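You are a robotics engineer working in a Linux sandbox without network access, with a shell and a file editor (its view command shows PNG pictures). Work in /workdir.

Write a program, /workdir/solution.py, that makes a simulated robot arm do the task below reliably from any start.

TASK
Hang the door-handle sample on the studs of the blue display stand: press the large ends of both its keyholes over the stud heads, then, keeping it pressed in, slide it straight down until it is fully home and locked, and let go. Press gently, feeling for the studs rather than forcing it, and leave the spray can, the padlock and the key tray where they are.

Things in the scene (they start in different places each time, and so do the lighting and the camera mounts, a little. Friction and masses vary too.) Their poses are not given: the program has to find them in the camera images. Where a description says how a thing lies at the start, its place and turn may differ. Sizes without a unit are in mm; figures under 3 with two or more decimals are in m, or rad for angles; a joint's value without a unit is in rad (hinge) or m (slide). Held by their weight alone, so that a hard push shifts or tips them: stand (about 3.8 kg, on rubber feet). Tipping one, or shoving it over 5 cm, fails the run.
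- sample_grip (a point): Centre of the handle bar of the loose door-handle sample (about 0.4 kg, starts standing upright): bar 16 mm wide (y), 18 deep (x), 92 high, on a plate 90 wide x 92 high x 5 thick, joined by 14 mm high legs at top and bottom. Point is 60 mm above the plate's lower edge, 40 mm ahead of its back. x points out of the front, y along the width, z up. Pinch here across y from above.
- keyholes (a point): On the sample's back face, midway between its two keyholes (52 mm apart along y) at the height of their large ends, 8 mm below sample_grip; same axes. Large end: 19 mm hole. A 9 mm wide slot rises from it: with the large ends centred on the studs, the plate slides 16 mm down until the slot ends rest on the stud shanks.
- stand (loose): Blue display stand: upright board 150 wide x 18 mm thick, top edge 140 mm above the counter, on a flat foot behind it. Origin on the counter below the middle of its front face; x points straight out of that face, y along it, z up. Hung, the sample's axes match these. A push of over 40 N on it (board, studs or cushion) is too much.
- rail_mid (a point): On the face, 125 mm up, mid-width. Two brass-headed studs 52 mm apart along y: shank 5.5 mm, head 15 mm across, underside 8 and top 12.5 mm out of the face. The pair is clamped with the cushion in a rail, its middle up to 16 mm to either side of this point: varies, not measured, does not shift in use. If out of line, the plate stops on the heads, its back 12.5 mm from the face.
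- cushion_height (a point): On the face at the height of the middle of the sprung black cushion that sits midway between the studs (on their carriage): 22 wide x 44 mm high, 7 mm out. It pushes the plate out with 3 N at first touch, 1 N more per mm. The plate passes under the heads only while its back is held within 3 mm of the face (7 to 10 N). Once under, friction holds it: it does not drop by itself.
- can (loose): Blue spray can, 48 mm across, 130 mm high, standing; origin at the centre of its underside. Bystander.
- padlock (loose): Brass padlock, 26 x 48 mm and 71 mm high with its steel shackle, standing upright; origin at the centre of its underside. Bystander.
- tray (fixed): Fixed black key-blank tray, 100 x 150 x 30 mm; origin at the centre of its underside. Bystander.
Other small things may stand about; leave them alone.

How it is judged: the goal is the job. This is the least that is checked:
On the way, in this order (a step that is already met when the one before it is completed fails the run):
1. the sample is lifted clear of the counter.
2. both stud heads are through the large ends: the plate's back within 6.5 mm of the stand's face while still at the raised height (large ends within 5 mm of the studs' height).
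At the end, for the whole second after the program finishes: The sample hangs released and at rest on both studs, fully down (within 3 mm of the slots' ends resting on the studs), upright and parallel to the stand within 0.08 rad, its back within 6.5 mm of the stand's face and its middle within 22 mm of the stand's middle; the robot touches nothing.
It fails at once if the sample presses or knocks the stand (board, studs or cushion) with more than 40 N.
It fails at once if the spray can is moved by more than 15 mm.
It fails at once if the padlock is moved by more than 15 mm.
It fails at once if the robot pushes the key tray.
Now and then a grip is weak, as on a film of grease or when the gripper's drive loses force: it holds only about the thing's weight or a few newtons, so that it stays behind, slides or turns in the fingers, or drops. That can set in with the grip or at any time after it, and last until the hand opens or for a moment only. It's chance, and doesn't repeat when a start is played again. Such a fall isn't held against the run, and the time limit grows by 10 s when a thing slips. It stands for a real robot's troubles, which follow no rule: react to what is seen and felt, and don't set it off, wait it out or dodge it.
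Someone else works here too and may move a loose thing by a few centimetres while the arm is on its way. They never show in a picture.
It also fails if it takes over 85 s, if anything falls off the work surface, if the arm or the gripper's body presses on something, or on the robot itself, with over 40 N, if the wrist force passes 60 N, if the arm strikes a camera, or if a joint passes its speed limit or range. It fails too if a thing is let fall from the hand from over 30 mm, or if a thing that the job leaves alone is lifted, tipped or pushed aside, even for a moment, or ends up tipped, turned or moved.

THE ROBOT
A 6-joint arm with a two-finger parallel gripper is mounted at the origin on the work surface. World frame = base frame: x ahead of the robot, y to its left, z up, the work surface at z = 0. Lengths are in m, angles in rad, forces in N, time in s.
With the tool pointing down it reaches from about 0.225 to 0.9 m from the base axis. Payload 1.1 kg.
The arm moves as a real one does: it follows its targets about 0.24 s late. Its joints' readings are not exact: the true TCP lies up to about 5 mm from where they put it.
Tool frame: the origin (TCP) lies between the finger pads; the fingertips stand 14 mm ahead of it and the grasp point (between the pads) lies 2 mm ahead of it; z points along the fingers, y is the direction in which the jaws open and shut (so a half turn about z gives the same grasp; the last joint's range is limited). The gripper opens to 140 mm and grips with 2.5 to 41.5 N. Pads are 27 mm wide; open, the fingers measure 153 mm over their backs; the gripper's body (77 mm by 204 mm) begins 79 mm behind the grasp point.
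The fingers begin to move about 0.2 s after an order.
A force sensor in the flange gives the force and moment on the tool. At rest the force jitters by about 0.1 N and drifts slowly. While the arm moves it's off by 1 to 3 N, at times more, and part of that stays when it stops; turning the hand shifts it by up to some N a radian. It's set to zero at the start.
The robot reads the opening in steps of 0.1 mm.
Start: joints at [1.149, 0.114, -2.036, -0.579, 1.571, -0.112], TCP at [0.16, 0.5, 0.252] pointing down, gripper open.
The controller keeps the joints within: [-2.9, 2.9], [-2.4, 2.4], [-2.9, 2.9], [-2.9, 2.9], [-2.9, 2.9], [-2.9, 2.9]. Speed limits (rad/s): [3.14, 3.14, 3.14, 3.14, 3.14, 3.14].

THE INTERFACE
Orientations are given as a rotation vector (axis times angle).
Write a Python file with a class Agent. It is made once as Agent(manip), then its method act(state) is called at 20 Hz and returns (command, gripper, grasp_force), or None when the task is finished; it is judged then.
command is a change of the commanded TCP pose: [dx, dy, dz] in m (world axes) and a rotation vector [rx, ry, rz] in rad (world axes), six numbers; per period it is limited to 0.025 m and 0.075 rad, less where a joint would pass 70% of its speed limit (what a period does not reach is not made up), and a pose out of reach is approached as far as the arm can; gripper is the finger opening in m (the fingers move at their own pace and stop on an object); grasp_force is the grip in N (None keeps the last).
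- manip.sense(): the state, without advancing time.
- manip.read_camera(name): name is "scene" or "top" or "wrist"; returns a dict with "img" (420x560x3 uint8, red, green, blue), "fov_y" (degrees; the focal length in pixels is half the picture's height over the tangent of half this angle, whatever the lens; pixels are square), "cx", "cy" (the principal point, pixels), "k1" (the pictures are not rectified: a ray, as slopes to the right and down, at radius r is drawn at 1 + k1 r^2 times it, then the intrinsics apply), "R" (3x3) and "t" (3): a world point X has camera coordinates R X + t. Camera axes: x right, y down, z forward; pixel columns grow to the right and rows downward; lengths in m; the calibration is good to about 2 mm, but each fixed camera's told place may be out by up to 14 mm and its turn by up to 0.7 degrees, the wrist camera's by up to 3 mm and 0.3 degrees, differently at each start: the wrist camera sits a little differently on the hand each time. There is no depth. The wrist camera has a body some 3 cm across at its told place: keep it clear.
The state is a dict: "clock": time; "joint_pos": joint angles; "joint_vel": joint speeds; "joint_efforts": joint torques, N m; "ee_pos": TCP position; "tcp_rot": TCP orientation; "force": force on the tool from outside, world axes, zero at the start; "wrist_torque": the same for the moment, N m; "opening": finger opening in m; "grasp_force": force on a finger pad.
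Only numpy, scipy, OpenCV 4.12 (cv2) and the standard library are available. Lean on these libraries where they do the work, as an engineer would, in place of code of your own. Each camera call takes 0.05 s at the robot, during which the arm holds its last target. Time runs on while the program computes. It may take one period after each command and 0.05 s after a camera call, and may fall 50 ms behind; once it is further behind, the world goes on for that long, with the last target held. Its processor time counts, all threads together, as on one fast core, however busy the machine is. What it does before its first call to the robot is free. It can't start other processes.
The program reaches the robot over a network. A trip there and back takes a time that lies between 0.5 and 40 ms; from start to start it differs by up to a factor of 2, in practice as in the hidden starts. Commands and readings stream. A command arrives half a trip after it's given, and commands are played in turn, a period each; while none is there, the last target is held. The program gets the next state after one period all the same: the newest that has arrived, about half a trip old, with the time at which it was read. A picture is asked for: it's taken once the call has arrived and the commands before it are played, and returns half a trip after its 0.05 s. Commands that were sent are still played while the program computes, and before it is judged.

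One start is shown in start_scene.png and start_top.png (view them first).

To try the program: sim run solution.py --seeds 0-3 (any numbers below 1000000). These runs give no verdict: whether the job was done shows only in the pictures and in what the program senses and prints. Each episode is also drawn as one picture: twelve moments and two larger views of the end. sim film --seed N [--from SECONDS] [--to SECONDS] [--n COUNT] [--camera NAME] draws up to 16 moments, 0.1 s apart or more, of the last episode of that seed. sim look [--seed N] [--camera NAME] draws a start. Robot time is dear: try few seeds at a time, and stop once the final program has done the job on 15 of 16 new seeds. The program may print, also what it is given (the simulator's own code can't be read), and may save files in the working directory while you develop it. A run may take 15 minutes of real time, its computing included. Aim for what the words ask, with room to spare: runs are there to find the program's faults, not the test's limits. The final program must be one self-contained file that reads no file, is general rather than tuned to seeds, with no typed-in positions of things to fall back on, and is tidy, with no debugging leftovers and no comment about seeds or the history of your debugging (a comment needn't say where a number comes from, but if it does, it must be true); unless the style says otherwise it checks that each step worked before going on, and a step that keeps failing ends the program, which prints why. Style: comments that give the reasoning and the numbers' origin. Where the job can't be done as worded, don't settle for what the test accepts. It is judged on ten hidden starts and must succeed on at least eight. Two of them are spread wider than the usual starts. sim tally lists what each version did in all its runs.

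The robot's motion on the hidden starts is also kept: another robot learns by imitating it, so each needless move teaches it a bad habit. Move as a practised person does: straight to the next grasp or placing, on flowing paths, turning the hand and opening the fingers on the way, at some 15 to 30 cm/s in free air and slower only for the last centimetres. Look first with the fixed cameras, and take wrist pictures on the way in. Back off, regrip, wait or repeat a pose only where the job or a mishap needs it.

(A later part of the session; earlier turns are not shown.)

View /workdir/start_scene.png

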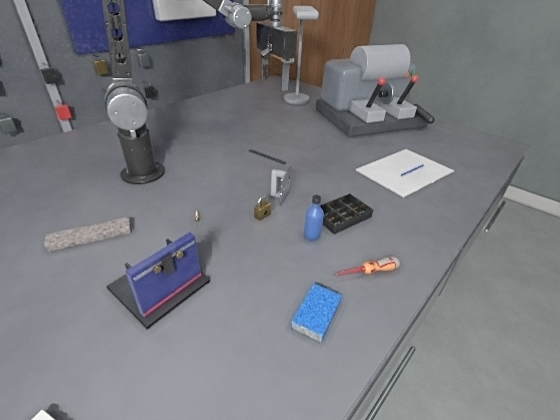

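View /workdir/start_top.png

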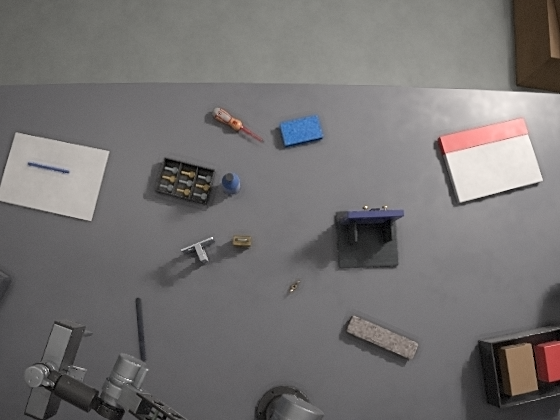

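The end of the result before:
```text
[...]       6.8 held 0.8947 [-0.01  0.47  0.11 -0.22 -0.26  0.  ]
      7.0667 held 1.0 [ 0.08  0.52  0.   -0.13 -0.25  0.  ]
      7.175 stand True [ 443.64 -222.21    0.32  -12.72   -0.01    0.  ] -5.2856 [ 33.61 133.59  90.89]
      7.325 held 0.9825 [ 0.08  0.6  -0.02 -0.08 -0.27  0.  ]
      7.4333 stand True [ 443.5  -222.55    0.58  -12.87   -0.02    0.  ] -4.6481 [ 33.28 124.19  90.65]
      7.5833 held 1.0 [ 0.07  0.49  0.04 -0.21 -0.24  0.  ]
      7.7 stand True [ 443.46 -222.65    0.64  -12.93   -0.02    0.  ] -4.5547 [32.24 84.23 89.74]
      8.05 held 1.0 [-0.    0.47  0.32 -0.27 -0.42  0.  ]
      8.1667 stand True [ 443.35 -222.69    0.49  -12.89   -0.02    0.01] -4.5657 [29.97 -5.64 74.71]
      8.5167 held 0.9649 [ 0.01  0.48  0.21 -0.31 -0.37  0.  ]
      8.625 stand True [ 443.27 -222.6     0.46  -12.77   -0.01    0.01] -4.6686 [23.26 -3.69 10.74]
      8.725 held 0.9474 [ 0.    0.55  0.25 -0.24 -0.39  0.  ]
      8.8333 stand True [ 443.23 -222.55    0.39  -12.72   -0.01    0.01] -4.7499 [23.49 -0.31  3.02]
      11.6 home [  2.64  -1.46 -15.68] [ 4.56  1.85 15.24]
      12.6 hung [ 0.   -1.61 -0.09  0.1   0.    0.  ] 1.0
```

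```bash
cd /workdir && wc -l solution.py && sed -n 1,560p solution.py
```

```bash
cd /workdir && sed -n 561,1200p solution.py
```

```bash
cd /workdir && cat go.py harness.py tw.py tl.py ut.py sh.py; sim tally
```

```text
1358 solution.py
"""Hang the door-handle sample on the studs of the display stand.

The top camera finds the sample and the stand roughly. On the way in, the wrist
camera fits edge models to the sample, to the stand and to the sample as it
sits in the fingers. The last 20 mm and the slide down go by force and travel.
A sample that slips is set down or looked for, stood up if need be, and taken
again.

Lengths are in m unless they go through box() or Shape, which take mm. Sizes
are the task's, except those marked "as drawn": these were measured in wrist
pictures, where some parts are a little smaller than their nominal size.
"""
import itertools
from collections import namedtuple
from functools import cached_property

import cv2
import numpy as np
from scipy.optimize import least_squares
from scipy.spatial.transform import Rotation

cv2.setNumThreads(1)  # all threads count against the processor time
MM = 1e-3


# ------------------------------------------------------------------ geometry

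def wrap(angle):
    return (angle + np.pi) % (2 * np.pi) - np.pi


def frame(position=(0, 0, 0), yaw=0.0, pitch=0.0, roll=0.0):
    """A 4x4 pose: turned about z, then about its own y, then its own x."""
    pose = np.eye(4)
    pose[:3, :3] = Rotation.from_euler("ZYX", [yaw, pitch, roll]).as_matrix()
    pose[:3, 3] = position
    return pose


def nudge(step):
    """The 4x4 pose of a shift and a rotation vector."""
    pose = np.eye(4)
    pose[:3, :3] = cv2.Rodrigues(np.array(step[3:], float))[0]
    pose[:3, 3] = step[:3]
    return pose


inverse = np.linalg.inv


def carry(pose, points):
    return np.asarray(points) @ pose[:3, :3].T + pose[:3, 3]


def yaw_of(pose):
    """Taken from the y axis, so that it holds at any pitch."""
    return np.arctan2(-pose[0, 1], pose[1, 1])


def pitch_of(pose):
    return np.arctan2(-pose[2, 0], pose[2, 2])


def distance(a, b):
    return np.linalg.norm(a[:3, 3] - b[:3, 3])


def box(x, y, z):
    """Lower and upper corner in m, from three spans in mm."""
    return np.sort(np.array([x, y, z], float).T, axis=0) * MM


def corners(solid):
    return np.array(list(itertools.product(*solid.T)))


# ------------------------------------------------------- edge-model fitting

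def sample_at(image, pixels, mode=cv2.INTER_LINEAR):
    """Image values at a 2D array of pixel positions; 0 outside the image."""
    return cv2.remap(image, pixels.astype(np.float32), None, mode)


class View:
    """One picture, its camera model, and which of its pixels are not blocked."""

    def __init__(self, picture):
        self.image = np.asarray(picture["img"])
        self.focal = self.image.shape[0] / 2 / np.tan(np.radians(picture["fov_y"]) / 2)
        self.centre = np.array([picture["cx"], picture["cy"]])
        self.k1 = picture["k1"]
        self.to_camera = np.eye(4)
        self.to_camera[:3, :3], self.to_camera[:3, 3] = picture["R"], picture["t"]
        self.clear = np.ones(self.image.shape[:2], np.uint8)
        self.hand = None  # for a wrist picture, where the hand was

    @cached_property
    def colour(self):
        return cv2.GaussianBlur(self.image.astype(np.float32), (0, 0), 0.8)

    @cached_property
    def grey(self):
        return cv2.cvtColor(self.colour, cv2.COLOR_RGB2GRAY)

    @cached_property
    def paint(self):
        """Blue or red over green: shows the stand's paint, not its glints and shadows."""
        red, green, blue = cv2.split(self.colour)
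        return np.maximum(red, blue) - green

    @cached_property
    def hsv(self):
        return cv2.cvtColor(self.image, cv2.COLOR_RGB2HSV)

    @cached_property
    def violet(self):
        """The board's hue; the can and other blue things are greener."""
        return cv2.inRange(self.hsv, (113, 45, 30), (132, 255, 255))

    @cached_property
    def gradient(self):
        """Coarse brightness slope, in grey levels per pixel."""
        soft = cv2.GaussianBlur(self.grey, (0, 0), 1.2)
        return np.dstack(np.gradient(soft)[::-1])

    @property
    def eye(self):
        return inverse(self.to_camera)[:3, 3]

    def project(self, points, pose=np.eye(4)):
        local = carry(self.to_camera @ pose, points)
        slope = local[..., :2] / np.maximum(local[..., 2:], 5 * MM)
        stretch = 1 + self.k1 * (slope ** 2).sum(-1, keepdims=True)
        # The floor keeps a barrel lens from folding far points back into the picture.
        return slope * np.maximum(stretch, 0.7) * self.focal + self.centre

    def on_level(self, pixels, height):
        """Where the pixels' rays meet the level plane at this height."""
        matrix = np.array([[self.focal, 0, self.centre[0]], [0, self.focal, self.centre[1]], [0, 0, 1]])
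        pixels = np.array(pixels, float).reshape(-1, 1, 2)
        slope = cv2.undistortPoints(pixels, matrix, np.array([self.k1, 0, 0, 0]))[:, 0]
        rays = np.c_[slope, np.ones(len(slope))] @ self.to_camera[:3, :3]
        return self.eye + rays * (height - self.eye[2]) / rays[:, 2:]

    def plan(self, centre, half, step, height):
        """A square grid of places on a level plane, and their pixels."""
        ticks = np.arange(-half, half, step)
        x, y = np.meshgrid(centre[0] + ticks, centre[1] + ticks, indexing="ij")
        places = np.stack([x, y, np.full_like(x, height)], -1)
        return places, self.project(places).astype(np.float32)

    def hide(self, solids, pose, margin):
        """Block the pixels that these boxes cover, plus a margin in pixels."""
        for solid in solids:
            pixels = np.clip(self.project(corners(solid), pose), -5000, 5000)
            hull = cv2.convexHull(pixels.round().astype(np.int32))
            cv2.fillConvexPoly(self.clear, hull, 0)
            cv2.polylines(self.clear, [hull], True, 0, 2 * margin + 1)

    def is_clear(self, pixels):
        return sample_at(self.clear, pixels[None], cv2.INTER_NEAREST)[0] > 0


class Shape:
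    """Points along a thing's straight edges, and the boxes that can hide them.

    An edge is (start, end, bright): `bright` points to the side that is
    normally the brighter one, or is None. A `painted` shape is sought in
    the paint image, where only its silhouette shows.
    """

    def __init__(self, edges, solids=(), spacing=3.0, painted=False):
        points, tangents, bright = [], [], []
        for start, end, side in edges:
            start, end = np.array(start, float), np.array(end, float)
            length = np.linalg.norm(end - start)
            # Corners are blurred, so the points stay 1.5 mm away from them.
            for share in np.linspace(1.5 / length, 1 - 1.5 / length, max(2, round(length / spacing))):
                points.append((start + share * (end - start)) * MM)
                tangents.append((end - start) / length)
                bright.append(side or (0, 0, 0))
        self.points, self.tangents = np.array(points), np.array(tangents)
        self.bright = np.array(bright, float)
        self.crosswise = abs(self.tangents[:, 1]) > 0.9
        self.solids = np.array(solids).reshape(-1, 2, 3)
        self.painted = painted

    def seen_from(self, eye):
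        """Slab test of every point's line of sight against every box."""
        ray = (eye - self.points + 1e-9)[:, None]
        low = (self.solids[:, 0] + 0.1 * MM - self.points[:, None]) / ray
        high = (self.solids[:, 1] - 0.1 * MM - self.points[:, None]) / ray
        enter, leave = np.minimum(low, high).max(2), np.maximum(low, high).min(2)
        return ~((enter < leave) & ((leave > 0) | self.painted)).any(1)

    def drawn(self, view, pose):
        """Indices of the visible points, their pixels and their edges' directions."""
        pixels = view.project(self.points, pose)
        along = view.project(self.points + MM * self.tangents, pose) - pixels
        length = np.linalg.norm(along, axis=1)
        keep = self.seen_from(carry(inverse(pose), view.eye)) & view.is_clear(pixels) & (length > 0.2)
        return np.flatnonzero(keep), pixels[keep], along[keep] / length[keep, None]


# Each visible model point should be drawn on the line through its pixel with
# its normal. A point that found no edge has weight 0.
Match = namedtuple("Match", "view points crosswise pixels normals weights")


def match_edges(view, shape, pose, reach):
    """Look across each projected edge, `reach` pixels either way, for the real one."""
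    index, pixels, along = shape.drawn(view, pose)
    points, normals = shape.points[index], along[:, ::-1] * [1, -1]
    if not len(index):
        return Match(view, points, shape.crosswise[index], pixels, normals, np.zeros(0))
    bright = view.project(points + MM * shape.bright[index], pose) - pixels
    sign = np.sign((bright * normals).sum(1).round(6))[:, None]

    offsets = np.arange(-reach - 1, reach + 1.01, 0.5)
    line = pixels[:, None] + offsets[:, None] * normals[:, None]
    image = view.paint if shape.painted else view.colour
    profile = np.atleast_3d(sum(sample_at(image, line + s * along[:, None], cv2.INTER_CUBIC) for s in (-1, 1)) / 2)
    change = profile[:, 2:] - profile[:, :-2]  # grey levels per pixel
    strength = np.sqrt((change ** 2).mean(2))
    inner, offsets = strength[:, 1:-1], offsets[2:-2]
    # The mirror-like plate leaves faint edges, so anything above the noise counts.
    peak = (inner >= strength[:, :-2]) & (inner > strength[:, 2:]) & (inner > 2)
    trust = np.where(sign * change[:, 1:-1].sum(2) < 0, 0.2, 1) * peak
    merit = trust * np.sqrt(inner) * np.exp(-0.7 * (offsets / reach) ** 2)
    rows, best = np.arange(len(points)), merit.argmax(1)
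    before, top, after = (strength[rows, best + k] for k in range(3))
    subpixel = np.clip(0.25 * (before - after) / np.minimum(before - 2 * top + after, -1e-6), -0.5, 0.5)
    pixels = pixels + (offsets[best] + subpixel)[:, None] * normals
    return Match(view, points, shape.crosswise[index], pixels, normals, np.minimum(top / 8, 1) * trust[rows, best])


def misses(match, pose):
    return ((match.view.project(match.points, pose) - match.pixels) * match.normals).sum(1)


def hits(match, pose):
    """Which of the visible points lie on an edge."""
    return (abs(misses(match, pose)) < 1.2) & (match.weights > 0)


def agreement(match, pose):
    """The share of hits among the edges along y, or among the others if that is less.

    A thing shifted along its long edges still fits those, so they are counted apart.
    """
    hit = hits(match, pose)
    return min(hit[group].sum() / max(group.sum(), 6) for group in (match.crosswise, ~match.crosswise))


def fit(view, shape, pose, slack, reaches, prior=None, pivot=(0, 0, 0), earlier=()):
    """Pull the shape onto the picture's edges; returns its pose and the last match.

    `slack` says how far it may stray from `prior` along and about its own axes
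    through `pivot` (0: not at all). `earlier` are matches from other pictures.
    """
    slack = np.array(slack, float)
    free = slack > 0
    to_pivot, from_pivot = frame(pivot), frame(-np.array(pivot))
    base = (pose if prior is None else prior) @ to_pivot
    offset = inverse(base) @ pose @ to_pivot
    # The unknowns are counted from 1, as the solver sizes its first step by them.
    unknowns = 1 + np.r_[offset[:3, 3], cv2.Rodrigues(offset[:3, :3])[0].ravel()][free] / slack[free]

    def posed(x):
        step = np.zeros(6)
        step[free] = (x - 1) * slack[free]
        return base @ nudge(step) @ from_pivot

    def residuals(x, matches, scale):
        # Cauchy loss on the picture terms only: the prior stays quadratic.
        trial = posed(x)
        miss = np.concatenate([misses(m, trial) for m in matches]) / scale
        weights = np.concatenate([m.weights for m in matches])
        return np.r_[np.sign(miss) * np.sqrt(np.log1p(miss ** 2)) * weights * scale, x - 1]

    for reach in reaches:
        match = match_edges(view, shape, pose, reach)
        if np.count_nonzero(match.weights) < 8:
            break
        unknowns = least_squares(residuals, unknowns, args=([match, *earlier], reach / 4), method="lm",
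                                 max_nfev=40, xtol=1e-3, ftol=3e-3).x
        pose = posed(unknowns)
    return pose, match


def edge_support(view, shape, pose):
    """A quick score that tolerates a few pixels: how many points lie near a like-turned edge."""
    index, pixels, along = shape.drawn(view, pose)
    if len(index) < 20:
        return 0.0
    slope = sample_at(view.gradient, pixels[None])[0]
    across = abs(slope[:, 0] * along[:, 1] - slope[:, 1] * along[:, 0]) - abs((slope * along).sum(1))
    return np.clip(across / 3, 0, 1).sum() / (len(index) + 20)


# ------------------------------------------------------------------ the hand

TOOL_DOWN = frame(roll=np.pi)


def pad_shape(opening):
    """The pads' tip and rear edges, dark against the counter (as drawn)."""
    edges = []
    for y in (opening / MM / 2, -opening / MM / 2 - 1.5):  # one pad is studded, its outline set back
        edges += [((-11, y, 13.2), (9, y, 13.2), (0, 0, 1)), ((-12, y, -30), (-12, y, 10), (-1, 0, 0))]
    return Shape(edges, spacing=1.5)


def hand_solids(opening):
    """The body, fingers and finger carriages, as far as they block the wrist camera (as drawn)."""
    half = opening / MM / 2
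    solids = [box((-39, 21), (-102, 102), (-130, -90))]
    for s in (1, -1):
        solids += [box((-13.5, 13.5), (s * half, s * (half + 9)), (-79, 12)),
                   box((-17, 17), (s * (half + 2), s * (half + 37)), (-92, -80))]
    return solids


# The faces of the body and of the wrist camera that can come down on something.
HAND_HULL = np.array([(x, y, z) for x in (-39, 0, 39) for y in range(-102, 103, 34) for z in (-77, -115, -150)]
                     + [(x, y, -145) for x in (55, 87) for y in (-32, 0)]) * MM


# ---------------------------------------------------------------- the sample
# Its frame has the task's axes, with the origin under the middle of its back.

LEVEL = -2.3 * MM  # the counter, as wrist pictures and joint readings put it on average
SAMPLE_TOP = 92 * MM
KEYHOLES = np.array([0, 0, 52]) * MM
# 4 mm behind the task's grip point: the pads then take in more of the top leg
# and are nearer the centre of mass, so the weight turns the sample less.
GRIP_POINT = np.array([36, 0, 60]) * MM
PAD_MIDDLE = np.array([36, 0, 74]) * MM  # of the patch the pads touch; the sample turns about it
SAMPLE_SOLIDS = [box((0, 5), (-45, 45), (0, 92)), box((31, 47.5), (-8, 8), (0, 92)),
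                 box((5, 31), (-8, 8), (78, 92)), box((5, 31), (-8, 8), (0, 14))]
SAMPLE_CORNERS = np.vstack([corners(solid) for solid in SAMPLE_SOLIDS[:2]])


def top_shape():
    """The bright T that the plate's and the handle's tops make."""
    edges = [((0, -45, 92), (0, 45, 92), (1, 0, 0))]
    for s in (1, -1):
        inward = (0, -s, 0)
        edges += [((5, s * 9, 92), (5, s * 45, 92), (-1, 0, 0)), ((6, s * 8, 92), (33, s * 8, 92), inward)]
        edges += [((0, s * 45, 92), (5, s * 45, 92), inward)] * 2  # short, but they fix the scale
    return Shape(edges, SAMPLE_SOLIDS)


def front_shape():
    """The plate's front outline, the keyholes (octagons, as drawn) and the bar's lower end."""
    keyhole = [(4.2, 20), (4.2, 9), (9.2, 3.8), (9.2, -3.8), (3.8, -9.3)]
    keyhole += [(-y, z) for y, z in keyhole[::-1]]
    edges = [((47.5, -6, 0), (47.5, 6, 0), None)]
    for s in (1, -1):
        for chain in ([(s * 9, 0), (s * 45, 0), (s * 45, 92), (s * 9, 92)], [(s * 26 + y, 52 + z) for y, z in keyhole]):
            edges += [((5, *a), (5, *b), None) for a, b in zip(chain, chain[1:])]
    return Shape(edges, SAMPLE_SOLIDS)


SAMPLE_T, SAMPLE_FRONT = top_shape(), front_shape()


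def best_apart(score, places, count, floor):
    """The best (place, turn) index pairs of a score table, 4 cm or more apart."""
    for _ in range(count):
        spot, turn = np.unravel_index(score.argmax(), score.shape)
        if score[spot, turn] <= floor:
            return
        yield spot, turn
        score[np.linalg.norm(places - places[spot], axis=1) < 0.04] = floor


def search_upright(view, centre, half, yaw=None):
    """Likely poses of the standing sample within `half` of `centre` (and near `yaw`), best first."""
    step, rim = 2 * MM, 35  # the rim, in cells, leaves room for the whole T
    places, pixels = view.plan(centre, half + rim * step, step, LEVEL + SAMPLE_TOP)
    grey = sample_at(view.grey, pixels)
    clear = sample_at(view.clear, pixels, cv2.INTER_NEAREST).astype(np.float32)
    if yaw is None:
        yaws = np.arange(72) * np.pi / 36
        # Too many to try everywhere, so only where it is brighter than all around.
        likely = (cv2.morphologyEx(grey, cv2.MORPH_TOPHAT, np.ones((25, 25), np.uint8)) > 10) & (clear > 0)
    else:
        yaws, likely = yaw + np.arange(-2, 3) * np.pi / 36, np.ones(grey.shape, bool)
    spots = np.flatnonzero(np.pad(likely[rim:-rim, rim:-rim], rim))
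    if not len(spots):
        return []
    shown, clear = (grey * clear).ravel(), clear.ravel()

    def mean_at(ahead, aside, yaws=yaws):
        """Mean brightness at these offsets (mm) for every spot and yaw; NaN if all are hidden."""
        ahead, aside = np.broadcast_arrays(np.array(ahead) * MM / step, np.array(aside) * MM / step)
        c, s = np.cos(yaws)[:, None], np.sin(yaws)[:, None]
        shifts = (np.rint(c * ahead - s * aside) * grey.shape[1] + np.rint(s * ahead + c * aside)).astype(int)
        cells = [spots[:, None] + shift for shift in shifts.T]
        with np.errstate(invalid="ignore"):
            return sum(shown[cell] for cell in cells) / sum(clear[cell] for cell in cells)

    if yaw is None:
        # A cheap test for the plate's thin bright line thins the spots out further.
        halves = [mean_at(0, [s * 20, s * 36], yaws[:36]) - mean_at([8, -8], s * 28, yaws[:36]) for s in (1, -1)]
        spots = spots[np.argsort(-np.nan_to_num(np.minimum(*halves)).max(1))[:500]]
    contrasts = []
    for s in (1, -1):
        wing = s * np.array([20, 27, 34, 40])
        middle = mean_at(0, wing)
        contrasts += [middle - mean_at(8, wing), middle - mean_at(-8, wing), middle - mean_at(0, [s * 52, s * 56])]
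    stem = np.array([10, 18, 26, 34, 41])
    middle = mean_at(stem, 0)
    # One flank of the handle may be in view and as bright as its top.
    contrasts += [middle - np.fmin(mean_at(stem, 15), mean_at(stem, -15)),
                  middle - mean_at(-stem, 0), middle - mean_at([60, 64], 0)]
    # Scored by the weakest contrasts, so that every arm of the T must be there.
    score = np.nan_to_num(np.sort(contrasts, 0)[:5].mean(0)) * (np.isnan(contrasts).sum(0) < 4)
    places = places.reshape(-1, 3)[spots]
    return [frame((*places[spot, :2], LEVEL), yaws[turn]) @ frame((-2.5 * MM, 0, 0))
            for spot, turn in best_apart(score, places, 3, 10)]


def fit_upright(view, pose, reaches=(6, 3, 2)):
    """The standing sample's pose near this one, or None."""
    on_counter = frame((*pose[:2, 3], LEVEL), yaw_of(pose))
    pose, match = fit(view, SAMPLE_T, pose, [0.01, 0.01, MM, 0, 0, 0.1], reaches, on_counter)
    return pose if agreement(match, pose) > 0.62 and len(match.points) > 35 else None


def find_upright(view, centre, half, yaw=None):
    fits = (fit_upright(view, guess, (12, 6, 3, 2)) for guess in search_upright(view, centre, half, yaw))
    return next((pose for pose in fits if pose is not None), None)


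def find_lying(view, centre, half):
    """The pose of the sample lying on its back within `half` of `centre`, or None."""
    step = 2 * MM
    places, pixels = view.plan(centre, half, step, 5 * MM)
    grey = sample_at(view.grey, pixels)
    clear = cv2.erode(sample_at(view.clear, pixels, cv2.INTER_NEAREST), np.ones((3, 3), np.uint8))
    slope = [cv2.GaussianBlur(g * clear, (0, 0), 0.7) for g in np.gradient(grey)]
    # The plate is nearly square, so a quarter turn of a square outline covers it.
    yaws, sides = np.arange(18) * np.pi / 36, []
    for yaw in yaws:
        found = []
        for turn in (yaw, yaw + np.pi / 2):
            normal, along = np.array([np.cos(turn), np.sin(turn)]), np.array([-np.sin(turn), np.cos(turn)])
            edge = abs(slope[0] * normal[0] + slope[1] * normal[1]) - abs(slope[0] * along[0] + slope[1] * along[1])
            for s in (1, -1):
                kernel = np.zeros((71, 71), np.float32)
                ends = [np.rint(35 + (s * 45.5 * normal + e * 42 * along)[::-1] * MM / step).astype(int) for e in (1, -1)]
                cv2.line(kernel, *ends, 1)
                found.append(cv2.filter2D(np.clip(edge / 4, 0, 1).astype(np.float32), -1, kernel / kernel.sum()))
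        sides.append(np.sort(found, 0)[:3].mean(0).ravel())
    places, fits = places.reshape(-1, 3), []
    for spot, turn in best_apart(np.array(sides).T, places, 4, 0.15):
        for quarter in range(4):
            middle = frame((*places[spot, :2], LEVEL), yaws[turn] + quarter * np.pi / 2, -np.pi / 2)
            pose, match = fit(view, SAMPLE_FRONT, middle @ frame((0, 0, -SAMPLE_TOP / 2)),
                              [MM, 0.01, 0.01, 0.1, 0, 0], (5, 3, 2), pivot=(0, 0, SAMPLE_TOP / 2))
            # Only the keyholes tell its top from its other sides.
            keyhole = (abs(abs(match.points[:, 1]) - 26 * MM) < 10 * MM) & (abs(match.points[:, 2] - 56 * MM) < 20 * MM)
            fits.append((agreement(match, pose) + hits(match, pose)[keyhole].sum() / max(keyhole.sum(), 12), pose))
    score, pose = max(fits, key=lambda f: f[0], default=(0, None))
    return pose if score > 1.1 else None


Held = namedtuple("Held", "share pose")  # a pose in the hand's frame, and the share of hits there


def fit_held(view, guess, prior):
    """The pads keep the sample in their plane, where it turns far more easily than it slides."""
    pose, match = fit(view, SAMPLE_FRONT, view.hand @ guess, [0.5 * MM, MM, MM, 0, 0.1, 0.02], (4, 3, 2),
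                      view.hand @ prior, PAD_MIDDLE)
    return Held(hits(match, pose).sum() / max(len(match.points), 30), inverse(view.hand) @ pose)


def search_held(view, gripped, pitches, drops, tries):
    """Look for a sample that has turned by one of `pitches` and slid down by one of `drops`."""
    turned = [gripped @ frame(PAD_MIDDLE, pitch=pitch) @ frame(-PAD_MIDDLE) for pitch in pitches]
    guesses = [nudge((0, 0, drop, 0, 0, 0)) @ pose for drop in drops for pose in turned]
    guesses.sort(key=lambda guess: -edge_support(view, SAMPLE_FRONT, view.hand @ guess))
    return max((fit_held(view, guess, guess) for guess in guesses[:tries]), key=lambda held: held.share)


# ----------------------------------------------------------------- the stand

STUD_HEIGHT = 125 * MM
HEAD_TOPS = 12.5 * MM
HEADS = np.array([[10.25, 26, 125], [10.25, -26, 125]]) * MM
SLOT = 16 * MM
BOARD_HALF = 73.9  # mm, as drawn


def board_shape():
    """The painted outline: sides, top rear edge and the red strip's lower edge (as drawn)."""
    front, back, top = -0.8, -16.8, 137.6
    edges = [((back, -55, top), (back, 55, top), (1, 0, 0)), ((3.8, -60, 20.4), (3.8, 60, 20.4), (0, 0, 1))]
    for s in (1, -1):
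        y, inward = s * BOARD_HALF, (0, -s, 0)
        edges += [((x, y, 45), (x, y, top - 10), inward) for x in (front, back)]
        edges += [((front, y, top), (back, y, top), inward)]
    return Shape(edges, [box((back, front), (-BOARD_HALF, BOARD_HALF), (22, top))], 5, painted=True)


BOARD = board_shape()


def find_stand(view):
    """The stand's rough pose from above, or None."""
    count, labels, stats, _ = cv2.connectedComponentsWithStats(
        cv2.morphologyEx(view.violet, cv2.MORPH_OPEN, np.ones((3, 3), np.uint8)))
    areas = stats[1:, cv2.CC_STAT_AREA]
    if count < 2 or areas.max() < 100:
        return None
    outline = view.on_level(np.argwhere(labels == 1 + areas.argmax())[:, ::-1], 0.13)
    middle, size, angle = cv2.minAreaRect(outline[:, :2].astype(np.float32))
    yaw = np.radians(angle) + (np.pi / 2 if size[0] > size[1] else 0)
    # The black foot lies behind the board.
    foot = np.array([(x, y, 10) for x in range(-95, -45, 5) for y in range(-50, 51, 10)]) * MM
    pose = min((frame((*middle, 0), yaw + turn) for turn in (0, np.pi)),
               key=lambda p: np.percentile(sample_at(view.grey, view.project(foot, p)[None]), 75))
    return pose @ frame((min(size) / 2, 0, 0))


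def brass_spots(view):
    """Centres of the brass blobs that are wholly in view and have the board about them."""
    red, green, blue = cv2.split(view.image.astype(np.int16))
    mask = ((red - blue > 15) & (green - blue > 8)).astype(np.uint8)
    spots = []
    for outline in cv2.findContours(mask, cv2.RETR_EXTERNAL, cv2.CHAIN_APPROX_NONE)[0]:
        hull = cv2.convexHull(outline)  # takes in the white glints
        moments = cv2.moments(hull)
        x, y, w, h = cv2.boundingRect(hull)
        if not 25 < moments["m00"] < 700 or min(x, y) < 2 or x + w > mask.shape[1] - 2:
            continue
        around = view.violet[max(y - h, 0):y + 2 * h, max(x - w, 0):x + 2 * w]
        if view.is_clear(hull[:, 0]).all() and around.mean() > 25:
            spots.append((moments["m10"] / moments["m00"], moments["m01"] / moments["m00"]))
    return np.array(spots).reshape(-1, 2)


def head_shows(view, studs):
    """Whether the lower half of a stud's head shows, as it does only when it is through the plate."""
    spots = np.array([(12.5, s * 26 + y, z) for s in (1, -1) for y in (-4, -2, 0, 2, 4) for z in (-3, -1)]) * MM
    pixels = view.project(spots, studs)
    red, green, blue = sample_at(view.colour, pixels[None])[0].T
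    brass = ((red - blue > 12) & (green - blue > 6))[view.is_clear(pixels)]
    return len(brass) < 3 or brass.mean() > 0.4


class Stand:
    """The board's pose and the studs' place on its rail, from a run of wrist pictures.

    The held sample hides the studs on the last stretch but not the board's
    outline, so the studs are measured against the board while both show.
    """
```

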